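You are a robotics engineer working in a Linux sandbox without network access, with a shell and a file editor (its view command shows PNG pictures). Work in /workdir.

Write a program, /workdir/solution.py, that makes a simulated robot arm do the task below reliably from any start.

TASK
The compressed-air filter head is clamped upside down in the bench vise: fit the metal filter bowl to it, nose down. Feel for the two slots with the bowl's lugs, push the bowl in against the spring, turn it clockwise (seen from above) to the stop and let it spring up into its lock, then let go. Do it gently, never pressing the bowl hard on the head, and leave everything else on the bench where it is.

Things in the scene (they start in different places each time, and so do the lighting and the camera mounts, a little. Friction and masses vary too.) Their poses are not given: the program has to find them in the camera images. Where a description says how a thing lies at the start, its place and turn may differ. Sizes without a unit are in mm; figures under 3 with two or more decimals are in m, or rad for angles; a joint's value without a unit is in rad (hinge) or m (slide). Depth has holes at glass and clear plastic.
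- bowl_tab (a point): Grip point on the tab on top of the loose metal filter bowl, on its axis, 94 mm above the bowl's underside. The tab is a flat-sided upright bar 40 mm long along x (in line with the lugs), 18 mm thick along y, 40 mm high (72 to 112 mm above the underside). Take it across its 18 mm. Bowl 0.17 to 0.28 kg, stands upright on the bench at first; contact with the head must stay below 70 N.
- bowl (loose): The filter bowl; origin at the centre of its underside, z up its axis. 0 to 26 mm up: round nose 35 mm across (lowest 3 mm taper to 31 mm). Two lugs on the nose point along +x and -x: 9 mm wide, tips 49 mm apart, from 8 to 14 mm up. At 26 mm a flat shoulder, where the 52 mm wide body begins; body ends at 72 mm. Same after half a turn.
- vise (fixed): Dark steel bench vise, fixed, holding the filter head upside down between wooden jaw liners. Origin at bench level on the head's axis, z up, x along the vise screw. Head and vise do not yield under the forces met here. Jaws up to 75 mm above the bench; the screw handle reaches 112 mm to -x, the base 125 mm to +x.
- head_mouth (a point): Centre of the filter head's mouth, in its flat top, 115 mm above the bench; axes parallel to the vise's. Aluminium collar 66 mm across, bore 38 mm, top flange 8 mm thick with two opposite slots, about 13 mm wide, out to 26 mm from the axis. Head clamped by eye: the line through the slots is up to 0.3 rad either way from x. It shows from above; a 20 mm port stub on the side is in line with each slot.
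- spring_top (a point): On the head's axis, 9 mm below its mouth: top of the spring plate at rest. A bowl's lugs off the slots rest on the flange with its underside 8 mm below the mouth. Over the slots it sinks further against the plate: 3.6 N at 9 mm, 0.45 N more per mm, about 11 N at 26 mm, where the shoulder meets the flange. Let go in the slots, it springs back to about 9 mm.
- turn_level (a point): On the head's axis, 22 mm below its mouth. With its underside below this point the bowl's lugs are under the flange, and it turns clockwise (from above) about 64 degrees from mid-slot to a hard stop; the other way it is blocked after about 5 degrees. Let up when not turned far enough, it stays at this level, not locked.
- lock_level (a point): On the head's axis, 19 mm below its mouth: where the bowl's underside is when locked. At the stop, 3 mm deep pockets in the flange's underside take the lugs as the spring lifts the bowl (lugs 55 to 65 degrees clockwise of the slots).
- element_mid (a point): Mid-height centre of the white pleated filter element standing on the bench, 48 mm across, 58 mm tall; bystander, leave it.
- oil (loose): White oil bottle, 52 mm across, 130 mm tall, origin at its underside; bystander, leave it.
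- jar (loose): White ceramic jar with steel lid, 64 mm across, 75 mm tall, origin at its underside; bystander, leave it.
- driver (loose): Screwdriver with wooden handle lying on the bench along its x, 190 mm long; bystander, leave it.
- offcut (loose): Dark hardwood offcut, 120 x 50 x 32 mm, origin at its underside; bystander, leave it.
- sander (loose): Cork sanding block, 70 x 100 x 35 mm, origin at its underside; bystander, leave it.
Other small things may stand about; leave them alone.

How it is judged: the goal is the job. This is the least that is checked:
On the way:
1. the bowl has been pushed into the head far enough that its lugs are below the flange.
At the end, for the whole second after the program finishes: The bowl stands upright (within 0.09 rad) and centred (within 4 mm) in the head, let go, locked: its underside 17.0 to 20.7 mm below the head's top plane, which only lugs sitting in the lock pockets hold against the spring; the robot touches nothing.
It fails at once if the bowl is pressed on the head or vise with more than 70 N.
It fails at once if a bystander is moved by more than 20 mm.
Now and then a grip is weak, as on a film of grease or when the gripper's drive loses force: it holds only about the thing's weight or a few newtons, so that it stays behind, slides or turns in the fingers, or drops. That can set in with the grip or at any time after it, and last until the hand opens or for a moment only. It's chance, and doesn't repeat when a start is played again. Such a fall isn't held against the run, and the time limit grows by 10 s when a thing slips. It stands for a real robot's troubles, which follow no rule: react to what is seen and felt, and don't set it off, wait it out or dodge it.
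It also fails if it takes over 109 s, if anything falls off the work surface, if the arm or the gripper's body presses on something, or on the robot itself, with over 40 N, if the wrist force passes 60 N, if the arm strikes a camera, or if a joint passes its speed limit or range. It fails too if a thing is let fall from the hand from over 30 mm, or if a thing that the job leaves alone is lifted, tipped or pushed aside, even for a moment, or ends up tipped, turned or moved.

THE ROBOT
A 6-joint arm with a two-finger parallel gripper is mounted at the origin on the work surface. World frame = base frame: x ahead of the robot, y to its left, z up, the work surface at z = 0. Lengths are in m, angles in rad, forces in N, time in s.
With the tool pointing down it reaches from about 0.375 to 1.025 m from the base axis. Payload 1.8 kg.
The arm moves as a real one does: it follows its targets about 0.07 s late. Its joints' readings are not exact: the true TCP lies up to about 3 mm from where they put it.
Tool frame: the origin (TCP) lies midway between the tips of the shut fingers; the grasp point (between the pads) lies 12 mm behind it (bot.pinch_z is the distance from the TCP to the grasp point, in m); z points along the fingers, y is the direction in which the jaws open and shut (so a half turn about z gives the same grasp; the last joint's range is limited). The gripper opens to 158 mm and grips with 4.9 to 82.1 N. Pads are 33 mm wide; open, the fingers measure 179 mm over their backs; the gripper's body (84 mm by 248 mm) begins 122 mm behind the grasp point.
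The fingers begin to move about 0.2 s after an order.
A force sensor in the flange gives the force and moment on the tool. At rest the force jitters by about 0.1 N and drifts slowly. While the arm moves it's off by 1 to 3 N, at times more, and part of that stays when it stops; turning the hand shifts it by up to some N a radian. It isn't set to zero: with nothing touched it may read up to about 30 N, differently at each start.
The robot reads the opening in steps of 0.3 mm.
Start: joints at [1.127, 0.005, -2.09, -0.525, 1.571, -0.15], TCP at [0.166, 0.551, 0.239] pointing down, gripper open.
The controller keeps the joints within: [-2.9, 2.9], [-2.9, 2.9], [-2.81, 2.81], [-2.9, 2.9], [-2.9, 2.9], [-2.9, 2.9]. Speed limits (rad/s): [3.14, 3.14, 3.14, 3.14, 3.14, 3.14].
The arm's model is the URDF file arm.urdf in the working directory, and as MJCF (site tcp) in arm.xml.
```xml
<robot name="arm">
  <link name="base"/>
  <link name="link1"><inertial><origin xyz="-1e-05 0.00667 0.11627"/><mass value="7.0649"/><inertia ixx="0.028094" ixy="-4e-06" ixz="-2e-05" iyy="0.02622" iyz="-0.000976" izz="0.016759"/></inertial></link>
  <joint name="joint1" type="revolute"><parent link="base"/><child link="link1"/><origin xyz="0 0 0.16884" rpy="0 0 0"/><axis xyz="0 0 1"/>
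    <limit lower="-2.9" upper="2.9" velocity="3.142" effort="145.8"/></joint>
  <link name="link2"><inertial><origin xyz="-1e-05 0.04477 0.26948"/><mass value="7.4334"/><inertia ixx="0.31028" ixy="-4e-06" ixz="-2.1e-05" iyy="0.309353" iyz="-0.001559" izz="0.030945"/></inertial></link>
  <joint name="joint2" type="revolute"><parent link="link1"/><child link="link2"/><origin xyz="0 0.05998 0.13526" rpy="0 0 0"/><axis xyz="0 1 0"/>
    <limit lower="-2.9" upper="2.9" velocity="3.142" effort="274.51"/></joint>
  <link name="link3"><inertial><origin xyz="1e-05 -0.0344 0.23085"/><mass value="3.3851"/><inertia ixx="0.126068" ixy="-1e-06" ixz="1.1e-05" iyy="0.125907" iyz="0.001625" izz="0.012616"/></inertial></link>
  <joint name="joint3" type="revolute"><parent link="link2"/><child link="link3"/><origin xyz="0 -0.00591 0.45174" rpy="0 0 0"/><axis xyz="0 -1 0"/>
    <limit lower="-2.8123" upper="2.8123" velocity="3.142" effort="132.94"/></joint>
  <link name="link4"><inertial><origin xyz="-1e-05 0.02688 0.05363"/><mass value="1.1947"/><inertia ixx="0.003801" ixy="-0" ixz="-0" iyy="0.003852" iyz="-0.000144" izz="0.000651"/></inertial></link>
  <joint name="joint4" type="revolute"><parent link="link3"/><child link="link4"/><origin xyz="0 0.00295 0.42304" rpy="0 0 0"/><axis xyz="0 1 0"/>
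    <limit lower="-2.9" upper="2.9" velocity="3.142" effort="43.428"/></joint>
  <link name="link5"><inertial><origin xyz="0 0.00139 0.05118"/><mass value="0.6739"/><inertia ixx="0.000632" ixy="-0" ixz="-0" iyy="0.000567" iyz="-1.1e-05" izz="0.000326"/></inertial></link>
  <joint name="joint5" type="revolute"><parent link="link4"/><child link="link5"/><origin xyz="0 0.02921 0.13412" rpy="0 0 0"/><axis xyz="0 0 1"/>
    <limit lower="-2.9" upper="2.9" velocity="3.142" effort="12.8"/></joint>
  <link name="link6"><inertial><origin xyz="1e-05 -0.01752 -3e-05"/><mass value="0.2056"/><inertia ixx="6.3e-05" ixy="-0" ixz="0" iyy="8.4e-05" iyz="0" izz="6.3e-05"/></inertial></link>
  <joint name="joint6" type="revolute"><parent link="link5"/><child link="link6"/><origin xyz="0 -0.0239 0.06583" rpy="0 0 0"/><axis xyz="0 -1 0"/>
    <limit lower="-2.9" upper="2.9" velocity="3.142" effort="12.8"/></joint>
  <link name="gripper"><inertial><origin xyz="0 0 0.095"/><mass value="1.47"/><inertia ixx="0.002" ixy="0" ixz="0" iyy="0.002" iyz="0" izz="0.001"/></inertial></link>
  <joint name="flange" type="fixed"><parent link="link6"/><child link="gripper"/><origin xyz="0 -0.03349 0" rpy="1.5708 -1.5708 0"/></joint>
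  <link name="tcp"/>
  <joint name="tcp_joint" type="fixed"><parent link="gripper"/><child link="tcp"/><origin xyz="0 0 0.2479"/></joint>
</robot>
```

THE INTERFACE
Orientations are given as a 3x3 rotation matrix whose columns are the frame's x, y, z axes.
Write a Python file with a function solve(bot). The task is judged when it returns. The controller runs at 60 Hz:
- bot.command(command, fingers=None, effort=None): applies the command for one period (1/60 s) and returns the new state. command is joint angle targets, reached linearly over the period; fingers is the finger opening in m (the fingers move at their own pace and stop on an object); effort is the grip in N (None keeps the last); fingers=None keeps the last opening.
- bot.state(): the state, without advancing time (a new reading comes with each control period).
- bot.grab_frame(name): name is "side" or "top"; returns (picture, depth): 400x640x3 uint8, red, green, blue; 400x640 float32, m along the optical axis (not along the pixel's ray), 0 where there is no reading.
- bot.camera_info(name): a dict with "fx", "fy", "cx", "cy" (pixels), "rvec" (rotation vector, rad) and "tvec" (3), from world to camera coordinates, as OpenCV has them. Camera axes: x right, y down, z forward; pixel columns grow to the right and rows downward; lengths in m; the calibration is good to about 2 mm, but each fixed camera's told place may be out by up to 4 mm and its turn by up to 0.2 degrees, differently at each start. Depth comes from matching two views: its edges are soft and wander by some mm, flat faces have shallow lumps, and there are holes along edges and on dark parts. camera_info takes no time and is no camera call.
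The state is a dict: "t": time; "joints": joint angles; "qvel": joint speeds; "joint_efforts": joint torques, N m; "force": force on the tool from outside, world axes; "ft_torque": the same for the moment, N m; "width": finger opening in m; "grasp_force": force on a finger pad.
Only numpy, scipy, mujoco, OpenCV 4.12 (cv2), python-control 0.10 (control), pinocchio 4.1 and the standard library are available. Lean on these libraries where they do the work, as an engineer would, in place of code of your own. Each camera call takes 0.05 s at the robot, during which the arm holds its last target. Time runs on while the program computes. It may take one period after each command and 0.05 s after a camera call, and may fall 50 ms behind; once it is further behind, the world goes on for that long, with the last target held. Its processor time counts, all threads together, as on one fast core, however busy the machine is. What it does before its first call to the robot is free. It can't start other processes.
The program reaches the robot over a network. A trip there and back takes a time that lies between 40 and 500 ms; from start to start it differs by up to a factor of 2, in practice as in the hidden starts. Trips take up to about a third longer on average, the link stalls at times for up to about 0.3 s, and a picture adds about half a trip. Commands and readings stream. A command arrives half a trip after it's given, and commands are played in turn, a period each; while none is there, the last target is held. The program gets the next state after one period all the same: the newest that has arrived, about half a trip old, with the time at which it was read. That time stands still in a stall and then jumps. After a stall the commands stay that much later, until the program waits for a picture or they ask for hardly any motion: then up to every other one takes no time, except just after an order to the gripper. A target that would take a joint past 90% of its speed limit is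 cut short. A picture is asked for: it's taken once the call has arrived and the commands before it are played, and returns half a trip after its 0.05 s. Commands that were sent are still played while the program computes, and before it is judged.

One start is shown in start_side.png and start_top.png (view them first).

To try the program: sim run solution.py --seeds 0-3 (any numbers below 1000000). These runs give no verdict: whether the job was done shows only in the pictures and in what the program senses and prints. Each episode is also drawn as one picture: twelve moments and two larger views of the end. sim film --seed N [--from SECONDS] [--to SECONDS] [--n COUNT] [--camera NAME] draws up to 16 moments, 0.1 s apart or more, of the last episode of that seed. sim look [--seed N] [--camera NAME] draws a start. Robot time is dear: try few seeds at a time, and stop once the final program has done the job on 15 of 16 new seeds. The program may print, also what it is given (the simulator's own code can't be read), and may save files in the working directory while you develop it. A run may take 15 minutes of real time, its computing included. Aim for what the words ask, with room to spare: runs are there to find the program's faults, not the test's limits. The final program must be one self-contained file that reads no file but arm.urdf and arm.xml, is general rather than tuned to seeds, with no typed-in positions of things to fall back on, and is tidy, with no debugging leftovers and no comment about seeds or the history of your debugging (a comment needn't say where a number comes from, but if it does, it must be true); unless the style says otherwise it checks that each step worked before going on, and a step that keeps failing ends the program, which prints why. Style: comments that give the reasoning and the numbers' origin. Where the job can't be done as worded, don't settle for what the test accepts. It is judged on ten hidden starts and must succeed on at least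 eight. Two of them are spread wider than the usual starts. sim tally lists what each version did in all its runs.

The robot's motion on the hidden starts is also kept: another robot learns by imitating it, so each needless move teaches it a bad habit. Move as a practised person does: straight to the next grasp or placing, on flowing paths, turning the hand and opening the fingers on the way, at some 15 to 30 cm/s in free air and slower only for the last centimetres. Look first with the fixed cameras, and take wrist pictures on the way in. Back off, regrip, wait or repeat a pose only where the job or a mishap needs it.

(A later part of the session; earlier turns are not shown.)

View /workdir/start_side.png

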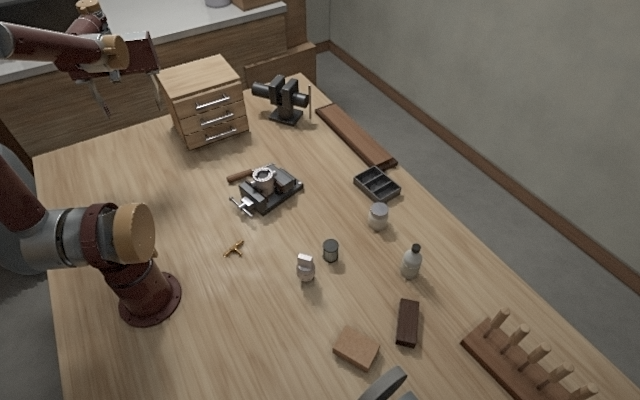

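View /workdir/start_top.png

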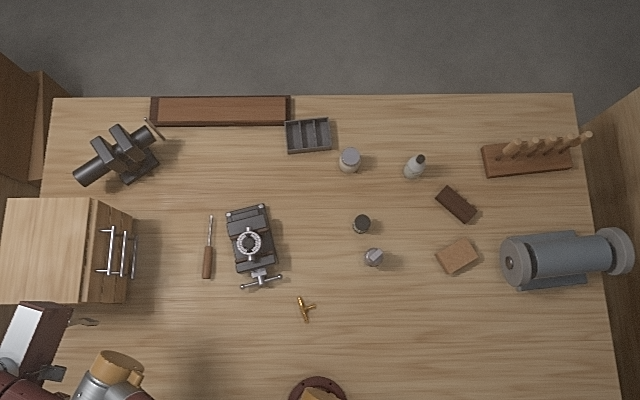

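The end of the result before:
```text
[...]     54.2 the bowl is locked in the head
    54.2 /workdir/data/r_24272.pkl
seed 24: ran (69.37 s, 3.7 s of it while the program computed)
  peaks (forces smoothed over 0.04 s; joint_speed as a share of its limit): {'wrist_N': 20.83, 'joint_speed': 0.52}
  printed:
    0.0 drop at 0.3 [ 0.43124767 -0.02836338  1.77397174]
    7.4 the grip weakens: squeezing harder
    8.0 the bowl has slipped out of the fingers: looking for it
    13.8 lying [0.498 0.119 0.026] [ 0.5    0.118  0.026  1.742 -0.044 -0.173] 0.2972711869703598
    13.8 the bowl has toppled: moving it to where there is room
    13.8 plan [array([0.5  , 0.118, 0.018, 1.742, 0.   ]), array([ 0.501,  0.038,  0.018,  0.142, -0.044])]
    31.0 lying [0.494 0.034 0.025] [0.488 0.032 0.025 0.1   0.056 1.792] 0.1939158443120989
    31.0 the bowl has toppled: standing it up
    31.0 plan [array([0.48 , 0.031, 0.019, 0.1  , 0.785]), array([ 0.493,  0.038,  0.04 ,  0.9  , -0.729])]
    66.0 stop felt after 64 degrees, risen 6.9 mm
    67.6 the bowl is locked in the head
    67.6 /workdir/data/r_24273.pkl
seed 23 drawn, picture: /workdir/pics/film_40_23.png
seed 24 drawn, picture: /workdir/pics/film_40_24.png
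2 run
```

```bash
cd /workdir; sed -n 1,50p solution.py; sed -n '/^class Job/,$p' solution.py | head -330
```

```bash
cd /workdir; sed -n '/---- fitting it/,$p' solution.py; awk 'length>120{print FILENAME": "FNR": "length}' solution.py; wc -l solution.py
```

```text
"""Fit the filter bowl to the bayonet head held in the vise.

The fixed cameras find the bowl and the head. One side picture of the held bowl over the
head takes out the camera, arm and grip offsets. Entering, turning and locking go by feel.
A weak grip is taken again; a dropped bowl is looked for, stood up if need be, and fetched anew.
"""
import itertools

import cv2
import mujoco
import numpy as np
from scipy import ndimage, optimize, spatial
from scipy.spatial.transform import Rotation

DT = 1 / 60

# The parts, from the task's description (m, rad). A "depth" is that of the bowl's underside
# below the head's mouth.
NOSE_R, BODY_R, SHOULDER_Z, BODY_TOP, TAB_TOP = 0.0175, 0.026, 0.026, 0.072, 0.112
BODY_MIDDLE = (SHOULDER_Z + BODY_TOP) / 2
TAB_LENGTH, TAB_THICKNESS = 0.040, 0.018
MOUTH_Z, COLLAR_R, BORE_R = 0.115, 0.033, 0.019
LUG_DEPTH, PLATE_DEPTH, LOCK_DEPTH, TURN_DEPTH, SEAT_DEPTH = 0.008, 0.009, 0.019, 0.022, 0.026
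PRELOAD, SPRING_RATE, SEAT_FORCE = 3.6, 450.0, 11.3     # N, N/m, N at SEAT_DEPTH
STOP_ANGLE = np.radians(64)
CAPTURE = 0.0035        # the 31 mm tip of the nose finds the 38 mm bore from this far off

TIP_Z = 0.078           # fingertips above the underside: pads fully on the tab, 6 mm off the body
OPENING = 0.050         # 16 mm of room on each side of the tab, yet slim between bystanders
REGRIP_OPENING = 0.034  # free of the tab, with the fingertips still over the body
WIDE_OPENING = 0.074    # 11 mm of room on each side of a lying bowl's body
HIGH = 0.2              # a bowl held by its body passes over the 130 mm bottle at this height
CARRY_GRIP = 30.0       # ten times the bowl's weight
FIRM_GRIP = 60.0        # for when the grip is felt to weaken in the air
TURN_GRIP = 20.0        # loose, so that the pads yield before a jammed lug is overloaded
STOP_GRIP = 15.0        # the pads were measured to yield at 0.04 N m per N: under 30 N on the stop
HOVER = 0.035           # the bowl can slide 34 mm in the fingers and still be held
LEVER = 0.2479 + TIP_Z  # force sensor (flange) to the bowl's underside
LAG = 36                # periods from a command to the reading that shows it (0.6 s, on the safe side)
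TRIES = 5
POOR_FIT = 1.2          # mean misfit to a depth picture; a bowl on the bench measured 0.25 to 0.8


class Failed(Exception):
    """A step did not work."""


class Lost(Failed):
    """The bowl has to be found and picked up again."""

class Job:
    def __init__(self, bot):
        self.arm, self.pinch = Arm(bot), bot.pinch_z
        self.lookout = self.arm.target          # here the arm hides nothing from either camera
        self.top, self.side = Camera(bot, "top"), Camera(bot, "side")
        spots = tall_spots(self.top)
        if not spots:
            raise Failed("the head is not to be seen")
        from_top, self.slots = find_head(self.top, spots)
        self.head_from_side, _ = fit_solid(
            self.side, head_solid, lambda p: (np.r_[p, MOUTH_Z], np.eye(3)), [from_top], [0.001, 0.001])
        # The cameras' errors are independent; the top one looks nearly straight down and counts more.
        self.head = 0.6 * from_top + 0.4 * self.head_from_side
        self.find_standing([s for s in spots if np.linalg.norm(s - from_top) > 0.06])
        seen = self.top.points()
        seen = seen[self.above_bench(seen)]
        self.things = Things(seen[np.linalg.norm(seen[:, :2] - self.bowl[:2], axis=1) > 0.04])
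        self.hang = TIP_Z                       # the bowl's underside below the TCP
        self.weakened = False                   # the pad force has dipped since the last grip
        self.tare = np.zeros(6)

    def run(self):
        for tries_left in reversed(range(TRIES)):
            try:
                self.fetch()
                self.enter()
                self.lock()
                break
            except Lost as mishap:
                if not tries_left:
                    raise
                print(f"{mishap}: looking for it")
                self.find_again()
        self.release()
        self.arm.move(raised(self.arm.target, self.arm.target[2] + 0.06))

    # ---- finding the bowl

    def above_bench(self, points):
        """Which points stand clear of the bench and are not the robot's own."""
        chosen = (points[:, 2] > 0.015) & (np.hypot(points[:, 0], points[:, 1]) > 0.2)
        high = chosen & (points[:, 2] > self.arm.pose[2] - 0.08)
        # The widest part, the gripper's body, reaches 0.13 m from its axis.
        robot = spatial.KDTree(self.arm.bones(self.arm.state["joints"]).reshape(-1, 3))
        chosen[high] = robot.query(points[high], distance_upper_bound=0.2)[0] > 0.15
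        return chosen

    def find_standing(self, spots, z=0.0):
        """Take the spot that looks most like a standing bowl to both cameras."""
        found = []
        for spot in spots:
            fit, misfit = fit_standing(self.top, spot, z)
            other, other_misfit = fit_standing(self.side, fit[:2], z)
            other[2] = nearest_half_turn(other[2], fit[2])
            if other_misfit > POOR_FIT or np.any(abs(other - fit) > [0.015, 0.015, 0.5]):
                other, other_misfit = fit, POOR_FIT     # hidden from the side, or not a bowl
            if misfit < POOR_FIT:
                found.append((misfit + other_misfit, 0.6 * fit + 0.4 * other, other))
        if not found:
            raise Failed("no standing bowl is to be seen")
        _, self.bowl, from_side = min(found, key=lambda f: f[0])
        self.bowl_z, self.side_offset = z, self.bowl[:2] - from_side[:2]

    def glance(self, xy):
        """Whether the side camera, from where the arm is now, shows the bowl standing near xy."""
        self.side.grab()
        fit, misfit = fit_standing(self.side, xy - self.side_offset)
        if misfit > 0.9 or np.linalg.norm(fit[:2] - xy) > 0.025:
            return False
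        self.bowl, self.bowl_z = fit + np.r_[self.side_offset, 0], 0.0
        return True

    def find_again(self):
        """After a loss: most often the bowl has stayed behind, otherwise it is what is new on the bench."""
        arm, expected = self.arm, self.bowl[:2] if self.bowl_z == 0 else None
        self.release()
        for _ in range(TRIES):
            if expected is not None and self.glance(expected):
                return
            arm.follow(arc(arm.target, self.lookout, self.things, rise=max(0, 0.25 - arm.target[2])))
            arm.wait(0.15)
            self.top.grab()
            self.side.grab()
            arm.step()
            new = self.newcomer()
            height = np.percentile(new[:, 2], 90)
            xy = new[new[:, 2] > height - 0.012, :2].mean(0)
            if np.linalg.norm(xy - self.head) < 0.025 and height > MOUTH_Z + 0.08:
                return self.find_standing([xy], MOUTH_Z - LUG_DEPTH)
            if abs(height - TAB_TOP) < 0.008 and fit_standing(self.top, xy)[1] < POOR_FIT:
                return self.find_standing([xy])
            lying, misfit = fit_lying(self.top, np.r_[new[:, :2].mean(0), height - BODY_R])
            if lying[4] > np.radians(80):       # upright after all, on top of something
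                return self.find_standing([xy], height - TAB_TOP)
            if misfit > POOR_FIT or lying[4] < -np.radians(40):
                raise Failed("the way the bowl lies cannot be made out")
            direct = self.plan_stand_up(lying, arm.target, arm.joints)
            print("the bowl has toppled:", "standing it up" if direct else "moving it to where there is room")
            take, put, spot = direct or self.plan_shift(lying)
            self.carry_by_body(take, put)
            expected = spot if direct else None
        raise Failed("the bowl does not stay standing")

    def newcomer(self):
        """Points of the largest thing in the top picture that was not there at first."""
        cloud = self.top.cloud()
        new = (self.top.depth > 0) & (cloud[..., 2] > 0.025) & (np.linalg.norm(cloud[..., :2], axis=-1) < 1.0)
        new[new] = self.above_bench(cloud[new])
        new[new] = cloud[new][:, 2] > self.things.highest_near(cloud[new], 0.006) + 0.012
        labels, _ = ndimage.label(ndimage.binary_opening(new, iterations=1))
        sizes = np.bincount(labels.ravel(), minlength=2)[1:]
        if sizes.max() < 80:                    # the whole bowl covers 250 pixels or more
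            raise Failed("the bowl is nowhere to be seen")
        return cloud[labels == 1 + sizes.argmax()]

    def has_room(self, goal, joints):
        """Whether the leaning hand and the wrist can come straight down to goal without touching."""
        axes = tool_axes(goal)
        fingers = goal[:3] + np.array([[0, side * (WIDE_OPENING / 2 + 0.004), -back] for side in (-1, 1)
                                       for back in (0.012, 0.04, 0.07, 0.1)]) @ axes.T
        body = goal[:3] + np.array([[0, y, -0.18] for y in np.linspace(-0.09, 0.09, 5)]) @ axes.T
        wrist = self.arm.bones(joints)[3:6].reshape(-1, 3)
        return all(np.all(balls[:, 2] - below > self.things.highest_near(balls, radius))
                   for balls, radius, below in ((fingers, 0.018, 0.012), (body, 0.06, 0.065), (wrist, 0.075, 0.075)))

    def way_to(self, start, joints, goal):
        """The joints at goal, reached over the top with the hand open wide, or None if there is no room."""
        way = [*ground_plan(raised(start, HIGH), raised(goal, HIGH), 7), goal]
        joints = self.arm.joints_along(way, joints)
        return joints if joints is not None and self.has_room(goal, joints) else None

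    def body_grip(self, middle, yaw, lean):
        """The pose that has the pads on the body's middle."""
        return np.r_[middle + self.pinch * tool_axes(np.r_[middle, yaw, lean])[:, 2], yaw, lean]

    def takes(self, lying, leans, start, joints):
        """The ways to take a lying bowl round its body: (pose, joints, +1 or -1 for the tab's side)."""
        nearest = nearest_half_turn(lying[3], start[3])
        for lean, yaw in itertools.product(leans, nearest + np.pi * np.array([0, -1, 1])):
            sense = np.sign(np.cos(yaw - lying[3]))
            take = self.body_grip(lying[:3] + [0, 0, 0.003], yaw, sense * lean)     # tips clear of the bench
            after = self.way_to(start, joints, take)
            if after is not None:
                yield take, after, sense

    def free_spots(self, xy):
        """The nearest places with 9 cm of bare bench all round, well within reach."""
        spots = xy + np.array(list(itertools.product(np.arange(-0.4, 0.41, 0.04), repeat=2)))
        spots = spots[(abs(np.linalg.norm(spots, axis=1) - 0.58) < 0.15) & (spots[:, 0] > 0.3)]
        spots = spots[self.things.highest_near(spots, 0.09) == 0]
        return spots[np.argsort(np.linalg.norm(spots - xy, axis=1))[:12]]

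    def plan_stand_up(self, lying, start, joints):
        """Where to take a lying bowl and to put it down upright, or None.

        The quarter turn is shared: the hand leans over the tab end first, and the other way after.
        """
        for take, after, sense in self.takes(lying, np.radians([45, 32]), start, joints):
            lean = take[4] + sense * (lying[4] - np.pi / 2)
            for spot, swing in itertools.product(self.free_spots(lying[:2])[:4], (0, -0.8, 0.8, -1.6, 1.6)):
                put = self.body_grip(np.r_[spot, BODY_MIDDLE], take[3] + swing, lean)
                if self.way_to(take, after, put) is not None:
                    return take, put, spot
        return None

    def plan_shift(self, lying):
        """Where to take a lying bowl from above and lay it down so that it can be stood up from there."""
        for take, after, sense in self.takes(lying, (0, 0.3, -0.3), self.arm.target, self.arm.joints):
            for spot, swing in itertools.product(self.free_spots(lying[:2]), (0, -0.8, 0.8, -1.6, 1.6, -2.4, 2.4)):
                put = self.body_grip(np.r_[spot, BODY_R + 0.003], take[3] + swing, take[4] + sense * lying[4])
                laid = np.r_[spot, BODY_R, lying[3] + swing, 0]
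                there = self.way_to(take, after, put)
                if there is not None and self.plan_stand_up(laid, put, there):
                    return take, put, spot
        raise Failed("the bowl lies where the hand has no room to stand it up")

    def carry_by_body(self, take, put):
        arm = self.arm
        arm.gripper(fingers=WIDE_OPENING)
        arm.follow(arc(arm.target, take, self.things, drop=HIGH - take[2]))
        arm.gripper(fingers=0.0, effort=FIRM_GRIP)
        arm.wait(2.5, lambda: arm.state["grasp_force"] > CARRY_GRIP)

        def dropped():
            return arm.state["width"] < 2 * BODY_R - 0.008

        above = raised(put, put[2] + 0.008)
        way = arc(take, above, self.things, hang=0.06, rise=HIGH - take[2], drop=HIGH - above[2])
        if not dropped() and arm.follow(way, dropped):
            arm.wait(LAG * DT)
            free = arm.wrench(10)[2]
            while arm.wrench()[2] < free + 3 and arm.target[2] > put[2] - 0.012:
                arm.step(raised(arm.target, arm.target[2] - 0.005 * DT * (not arm.stalled())))
        self.release(WIDE_OPENING)
        # Straight up, then upright: a leaning hand would hide the bowl from the side camera.
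        clear = raised(arm.target, max(arm.target[2], HIGH))
        arm.follow(np.array([arm.target, clear, pose(clear, clear[2] + 0.06, clear[3])]))

    # ---- taking and carrying it

    def holding(self):
        return self.arm.state["width"] > TAB_THICKNESS - 0.004

    def check_holding(self):
        if not self.holding():
            raise Lost("the bowl has slipped out of the fingers")

    def release(self, opening=OPENING):
        self.arm.gripper(fingers=opening)
        if not self.arm.wait(2.5, lambda: self.arm.state["width"] > opening - 0.008):
            raise Failed("the fingers do not open")

    def grip(self):
        """Close on the tab. A grip that feels weak or askew is opened and taken again."""
        arm = self.arm

        def closed():
            return arm.state["width"] < TAB_THICKNESS + 0.0015

        for _ in range(TRIES):
            arm.gripper(fingers=0.0, effort=CARRY_GRIP)
            arm.wait(2.5, closed)
            firm = arm.wait(0.45, lambda: arm.state["grasp_force"] > 0.9 * CARRY_GRIP)
            if not self.holding():
                raise Lost("the fingers have missed the bowl")
            if firm and closed():
                self.weakened = False
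                return
            print("the grip is weak or askew: gripping again")
            self.release(REGRIP_OPENING)
        raise Failed("the tab cannot be gripped")

    def choose_yaws(self):
        """Tool yaws for the tab and the slots: least turning that keeps the last joint in its range."""
        arm = self.arm

        def last_joint(xy, yaw):                # with the tool down, joint 6 = joint 1 - yaw + a constant
            swing = np.arctan2(xy[1], xy[0]) - np.arctan2(arm.target[1], arm.target[0])
            return arm.joints[5] + swing - (yaw - arm.target[3])

        options = []
        for first, second in itertools.product((-np.pi, 0, np.pi), repeat=2):
            pick = nearest_half_turn(self.bowl[2], arm.target[3]) + first
            enter = nearest_half_turn(self.slots, pick) + second
            needed = [last_joint(self.bowl, pick), last_joint(self.head, enter + 0.4),
                      last_joint(self.head, enter - STOP_ANGLE - 0.4)]
            if max(np.abs(needed)) < 2.7:
                options.append((abs(pick - arm.target[3]) + abs(enter - pick), pick, enter))
        return min(options)[1:]

    def fetch(self):
        """Take the bowl by its tab and bring it over the head, lugs in line with the slots."""
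        arm = self.arm
        pick, self.slots = self.choose_yaws()
        tab = pose(self.bowl, self.bowl_z + TIP_Z, pick)
        arm.gripper(fingers=OPENING)
        arm.follow(arc(arm.target, tab, self.things, drop=TAB_TOP - TIP_Z + 0.012))
        hover = pose(self.head, MOUTH_Z + HOVER + TIP_Z, self.slots)
        carry = arc(tab, hover, self.things, hang=TIP_Z, rise=0.03)

        def trouble():
            """A grip that weakens at lift-off is taken again; in the air all one can do is squeeze."""
            if not self.weakened and arm.state["grasp_force"] < 0.85 * CARRY_GRIP:
                self.weakened = True
                if arm.target[2] < tab[2] + 0.012:
                    return True
                print("the grip weakens: squeezing harder")
                arm.gripper(effort=FIRM_GRIP)
            return not self.holding()

        for _ in range(TRIES):
            self.grip()
            if arm.follow(carry, trouble):
                return
            self.check_holding()
            print("the grip weakens at lift-off: setting the bowl down")
            arm.gripper(effort=TURN_GRIP)       # loose, so that a bowl that has slid can slide back
            arm.move(tab, acceleration=0.3)
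            self.release(REGRIP_OPENING)
        raise Failed("the grip on the tab stays weak")

    def sight(self):
        """From one picture of bowl and head: where the TCP puts the nose just over the bore."""
        arm = self.arm
        arm.wait(0.15)                          # the arm trails its targets by 0.07 s
        self.side.grab()
        arm.step()
        self.check_holding()
        self.hang, z = TIP_Z, arm.pose[2] - TIP_Z
        guesses = [[*self.head_from_side, z - slid] for slid in np.arange(0, HOVER, 0.006)]
        fit, misfit = fit_solid(self.side, held_bowl_solid, lambda p: (p, rot_z(arm.target[3])),
                                guesses, [0.001] * 3, below=arm.pose[2] + 0.015)
        if misfit > 1.5 * POOR_FIT:             # edges are rougher against a far background
            print("the held bowl is not seen well: going by the first pictures")
            return pose(arm.target, MOUTH_Z + TIP_Z + 0.02, self.slots)
        slid = max(0.0, z - fit[2])             # good to about 5 mm, so small values need the pads' word too
        if slid > (0.003 if self.weakened else 0.008):
            print(f"the bowl has slid about {1000 * slid:.0f} mm in the fingers")
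            self.hang += slid
        # This picture has about half the error of the first estimate, hence 4/5 of the weight.
        xy = 0.2 * arm.target[:2] + 0.8 * (arm.pose[:2] + self.head_from_side - fit[:2])
        return pose(xy, MOUTH_Z + TIP_Z + slid + 0.003, self.slots)

    # ---- fitting it, by feel

    def depth(self, p=None):
        return MOUTH_Z + self.hang - (self.arm.pose if p is None else p)[2]

    def upthrust(self):
        return self.arm.wrench()[2] - self.tare[2]

    def twist(self):
        return self.arm.wrench()[5] - self.tare[5]

    def comply(self, sink=0.0, turn=0.0):
        """One period of sinking and turning at the given speeds while giving way sideways."""
        arm = self.arm
        self.check_holding()
        if arm.stalled():                       # no moves in contact without fresh readings
            return arm.step()
        # The side force is taken from the moment, which is far steadier than the force reading.
        w = arm.wrench() - self.tare
        side = np.array([-w[4], w[3]]) / LEVER
        side -= shortened(side, 0.7)            # below 0.7 N it may be drift
        # The hand was measured to give about 1 mm per 2 N. Moves still on their way count as
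        # made, which keeps the loop steady in spite of the delay.
        owed = side / 2000 - (arm.target[:2] - arm.sent[-LAG][:2])
        shift = shortened(owed / 0.2, 0.008) if owed @ side > 0 else np.zeros(2)
        arm.step(arm.target + np.r_[shift, -sink, turn, 0] * DT)
```

```text
    # ---- fitting it, by feel

    def depth(self, p=None):
        return MOUTH_Z + self.hang - (self.arm.pose if p is None else p)[2]

    def upthrust(self):
        return self.arm.wrench()[2] - self.tare[2]

    def twist(self):
        return self.arm.wrench()[5] - self.tare[5]

    def comply(self, sink=0.0, turn=0.0):
        """One period of sinking and turning at the given speeds while giving way sideways."""
        arm = self.arm
        self.check_holding()
        if arm.stalled():                       # no moves in contact without fresh readings
            return arm.step()
        # The side force is taken from the moment, which is far steadier than the force reading.
        w = arm.wrench() - self.tare
        side = np.array([-w[4], w[3]]) / LEVER
        side -= shortened(side, 0.7)            # below 0.7 N it may be drift
        # The hand was measured to give about 1 mm per 2 N. Moves still on their way count as
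        # made, which keeps the loop steady in spite of the delay.
        owed = side / 2000 - (arm.target[:2] - arm.sent[-LAG][:2])
        shift = shortened(owed / 0.2, 0.008) if owed @ side > 0 else np.zeros(2)
        arm.step(arm.target + np.r_[shift, -sink, turn, 0] * DT)

    def sink_in(self):
        """Sink until the spring has given way (True: the lugs are in the slots) or something blocks."""
        moved_to, blocked = self.depth(), 0
        loaded_from = min(moved_to, PLATE_DEPTH)    # the depth at which the load began
        for _ in range(round(15 / DT)):
            depth = self.depth()
            if self.upthrust() < 2:
                loaded_from = depth
            travel = depth - loaded_from
            if travel > 0.009 and depth > PLATE_DEPTH + 0.007:
                return True
            # Slow wherever rim, lugs or shoulder may touch: the hand is about 6 N/mm stiff and
            # the reading comes 0.5 s late, so 5 mm/s overshoots by 15 N.
            ordered = self.depth(self.arm.target)
            clear = travel > 0.0025 and depth > PLATE_DEPTH + 0.002 and ordered < min(loaded_from + 0.013, TURN_DEPTH)
            excess = self.upthrust() - PRELOAD - SPRING_RATE * max(travel, 0)
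            rub = self.twist() - np.clip(self.twist(), -0.1, 0.1)       # a lug against a slot's wall
            self.comply(sink=(0.012 if clear else 0.005) * np.clip((5 - excess) / 3, -0.6, 1), turn=0.08 * rub)
            if depth > moved_to + 0.0005:
                blocked, moved_to = 0, depth
            blocked += excess > 2.5 and not self.arm.stalled()
            if blocked > 1.2 / DT:
                return False
        raise Failed("the bowl does not sink")

    def enter(self):
        """Bring the nose into the bore and the lugs into the slots."""
        arm = self.arm
        above = self.sight()
        # Where the bore may be, narrowed down by each touch on the rim.
        cells = above[:2] + np.array(list(itertools.product(np.arange(-0.012, 0.0121, 0.001), repeat=2)))
        belief = np.exp(-0.5 * (np.linalg.norm(cells - above[:2], axis=1) / 0.004) ** 2)
        arm.move(above, acceleration=0.3)
        self.tare = arm.wrench(12)
        for _ in range(2 * TRIES):
            if self.sink_in():
                return
            if self.depth() > LUG_DEPTH - 0.003 and self.feel_for_slots() and self.sink_in():
                return
            print("the bowl rests on the rim: moving over")
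            # The nose bears on its side away from the bore, 15 mm from its axis, which shows
            # in the part of the moment that the side force does not explain.
            w = arm.wrench(30) - self.tare
            bearing = (np.array([-w[4], w[3]]) - LEVER * w[:2]) / max(w[2], 5)
            offsets = cells - arm.pose[:2]
            apart = np.linalg.norm(offsets, axis=1) + 1e-9
            belief *= np.exp(-1.5 * offsets @ shortened(bearing / 0.015, 1) / apart)
            belief[apart < CAPTURE - 0.0005] *= 0.05
            caught = spatial.distance.cdist(cells, cells) < CAPTURE - 0.0005
            clear = max(MOUTH_Z + self.hang, arm.pose[2]) + 0.004
            above = pose(cells[np.argmax(caught @ belief)], clear, self.slots)
            arm.follow(np.array([arm.target, raised(arm.target, clear), above]), acceleration=0.1)
            arm.wait(LAG * DT, lambda: self.upthrust() < 2)
        raise Failed("the bowl does not find its way into the head")

    def feel_for_slots(self):
        """With the lugs resting on the flange, turn to and fro, ever wider, until they drop."""
        print("the lugs rest on the flange: feeling for the slots")
        arm, start = self.arm, self.depth()
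        arm.gripper(effort=TURN_GRIP)
        for offset in (-0.12, 0.12, -0.3, 0.3):     # a slot leaves a lug 0.09 rad of play each way
            way, rest = np.sign(offset), 0
            # At the end of each sweep the readings are let catch up, lest a drop goes unnoticed.
            while rest < LAG:
                sweeping = not rest and (self.slots + offset - arm.target[3]) * way > 0 and self.twist() * way > -0.3
                rest += not sweeping
                self.comply(sink=0.005 * np.clip((12 - self.upthrust()) / 6, -0.3, 1), turn=0.12 * way * sweeping)
                if self.depth() > start + 0.002:
                    self.slots = arm.pose[3] + 0.05 * way       # the lugs drop near the slots' edge
                    arm.move(pose(arm.target, arm.target[2], self.slots))
                    return True
        return False

    def check_grip(self):
        """Under half the loosest grip ever ordered, or pads pried apart, mean the grip has failed."""
        state = self.arm.state
        if state["grasp_force"] < STOP_GRIP / 2 or state["width"] > TAB_THICKNESS + 0.0015:
            raise Slipped("the grip gives way")

    def seat(self):
        """Push on until the shoulder touches the flange, which is sure to be below the turning level."""
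        start = self.depth()
        while self.upthrust() < SEAT_FORCE + 3:
            self.comply(sink=0.004)
            self.check_grip()
            # There is room for the spring's travel and for the tab to slide to the fingertips.
            if self.depth(self.arm.target) > max(start, SEAT_DEPTH) + self.hang - BODY_TOP + 0.012:
                raise Lost("the bowl meets no seat")

    def turn(self):
        """Turn clockwise to the stop, the shoulder lightly on the flange. Returns the seat's depth."""
        arm, rate, deepest, grip = self.arm, 0.0, self.depth(), TURN_GRIP
        running = self.twist()
        arm.gripper(effort=grip)
        while True:
            # Brisk up to 3 degrees short of the stop. The hand twists by 1 degree per 0.25 N m,
            # so at 0.04 rad/s the late reading lets the torque overshoot by about 0.3 N m.
            left = STOP_ANGLE - np.radians(3) - (self.slots - arm.target[3])
            rate = min(np.clip(4 * left, 0.04, 0.55), rate + 2 * DT)
            if left < 0.1 and grip != STOP_GRIP:
                grip = STOP_GRIP
                arm.gripper(effort=grip)
            off = SEAT_FORCE - self.upthrust()  # within 2 N of the spring's force the height is left alone
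            self.comply(sink=np.clip(0.0008 * (off - np.clip(off, -2, 2)), -0.004, 0.002), turn=-rate)
            deepest, turned = max(deepest, self.depth()), self.slots - arm.pose[3]
            self.check_grip()
            # Friction and the sensor's shift on turning add up to 0.3 N m, so the stop is told by
            # a rise over what the twist was just before.
            if turned < STOP_ANGLE - np.radians(5):
                running += 0.1 * (self.twist() - running)
            elif self.twist() > running + 0.15:
                return deepest
            if self.twist() > 0.65:
                raise Slipped(f"the bowl sticks after {np.degrees(turned):.0f} degrees")
            if turned > STOP_ANGLE + np.radians(14):
                raise Lost("the bowl meets no stop")

    def let_rise(self, seat):
        """Ease off the stop and follow the spring up until the lugs carry its load."""
        arm = self.arm
        turned = self.slots - arm.pose[3]
        eased, start = arm.pose[3] + np.radians(0.7), arm.target[2]
        while self.upthrust() > 3:
            # The joints' friction takes up about 4 mm before the hand follows, the rise is 7 mm.
            ordered = arm.target[2] - start
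            self.comply(sink=-0.012 if ordered < 0.008 else -0.004, turn=np.clip(8 * (eased - arm.target[3]), 0, 0.3))
            if ordered > 0.025:
                raise Lost("the lugs do not hold the bowl down")
        risen = seat - self.depth()
        # In the pockets the bowl rises 7 mm, short of them 4 mm. A slip or a tilt in the fingers
        # falsifies that, and then a stop felt at the right angle shows the lugs to be at the pockets.
        in_pockets = risen > SEAT_DEPTH - (LOCK_DEPTH + TURN_DEPTH) / 2
        if not (in_pockets or abs(turned - STOP_ANGLE) < np.radians(2.5)):
            raise Slipped(f"the bowl has risen only {1000 * risen:.1f} mm")
        print(f"stop felt after {np.degrees(turned):.0f} degrees, risen {1000 * risen:.1f} mm")

    def lock(self):
        arm = self.arm
        for tries_left in reversed(range(TRIES)):
            try:
                self.seat()
                return self.let_rise(self.turn())
            except Slipped as mishap:
                if not tries_left:
                    raise
                print(f"{mishap}: gripping again")
            self.regrip()

    def regrip(self):
        """Take the tab again in the head. The fingertips keep the bowl from springing out meanwhile."""
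        arm = self.arm
        # First unload: closing the jaws with the shoulder pressed on the flange wedges the arm.
        # Then turn back to the tab, whose lag shows in how far it has pried the pads apart.
        unloaded = pose(arm.target, max(arm.target[2], arm.pose[2] + 0.005), arm.target[3])
        lag = (arm.state["width"] - TAB_THICKNESS) / 0.033
        back = pose(unloaded, unloaded[2], min(arm.pose[3] + min(lag, 0.1) + 0.02, self.slots))
        arm.follow(np.array([arm.target, unloaded, back]))
        self.release(REGRIP_OPENING)
        self.grip()


def solve(bot):
    try:
        Job(bot).run()
        print("the bowl is locked in the head")
    except Failed as reason:
        print("stopped:", reason)
954 solution.py
```

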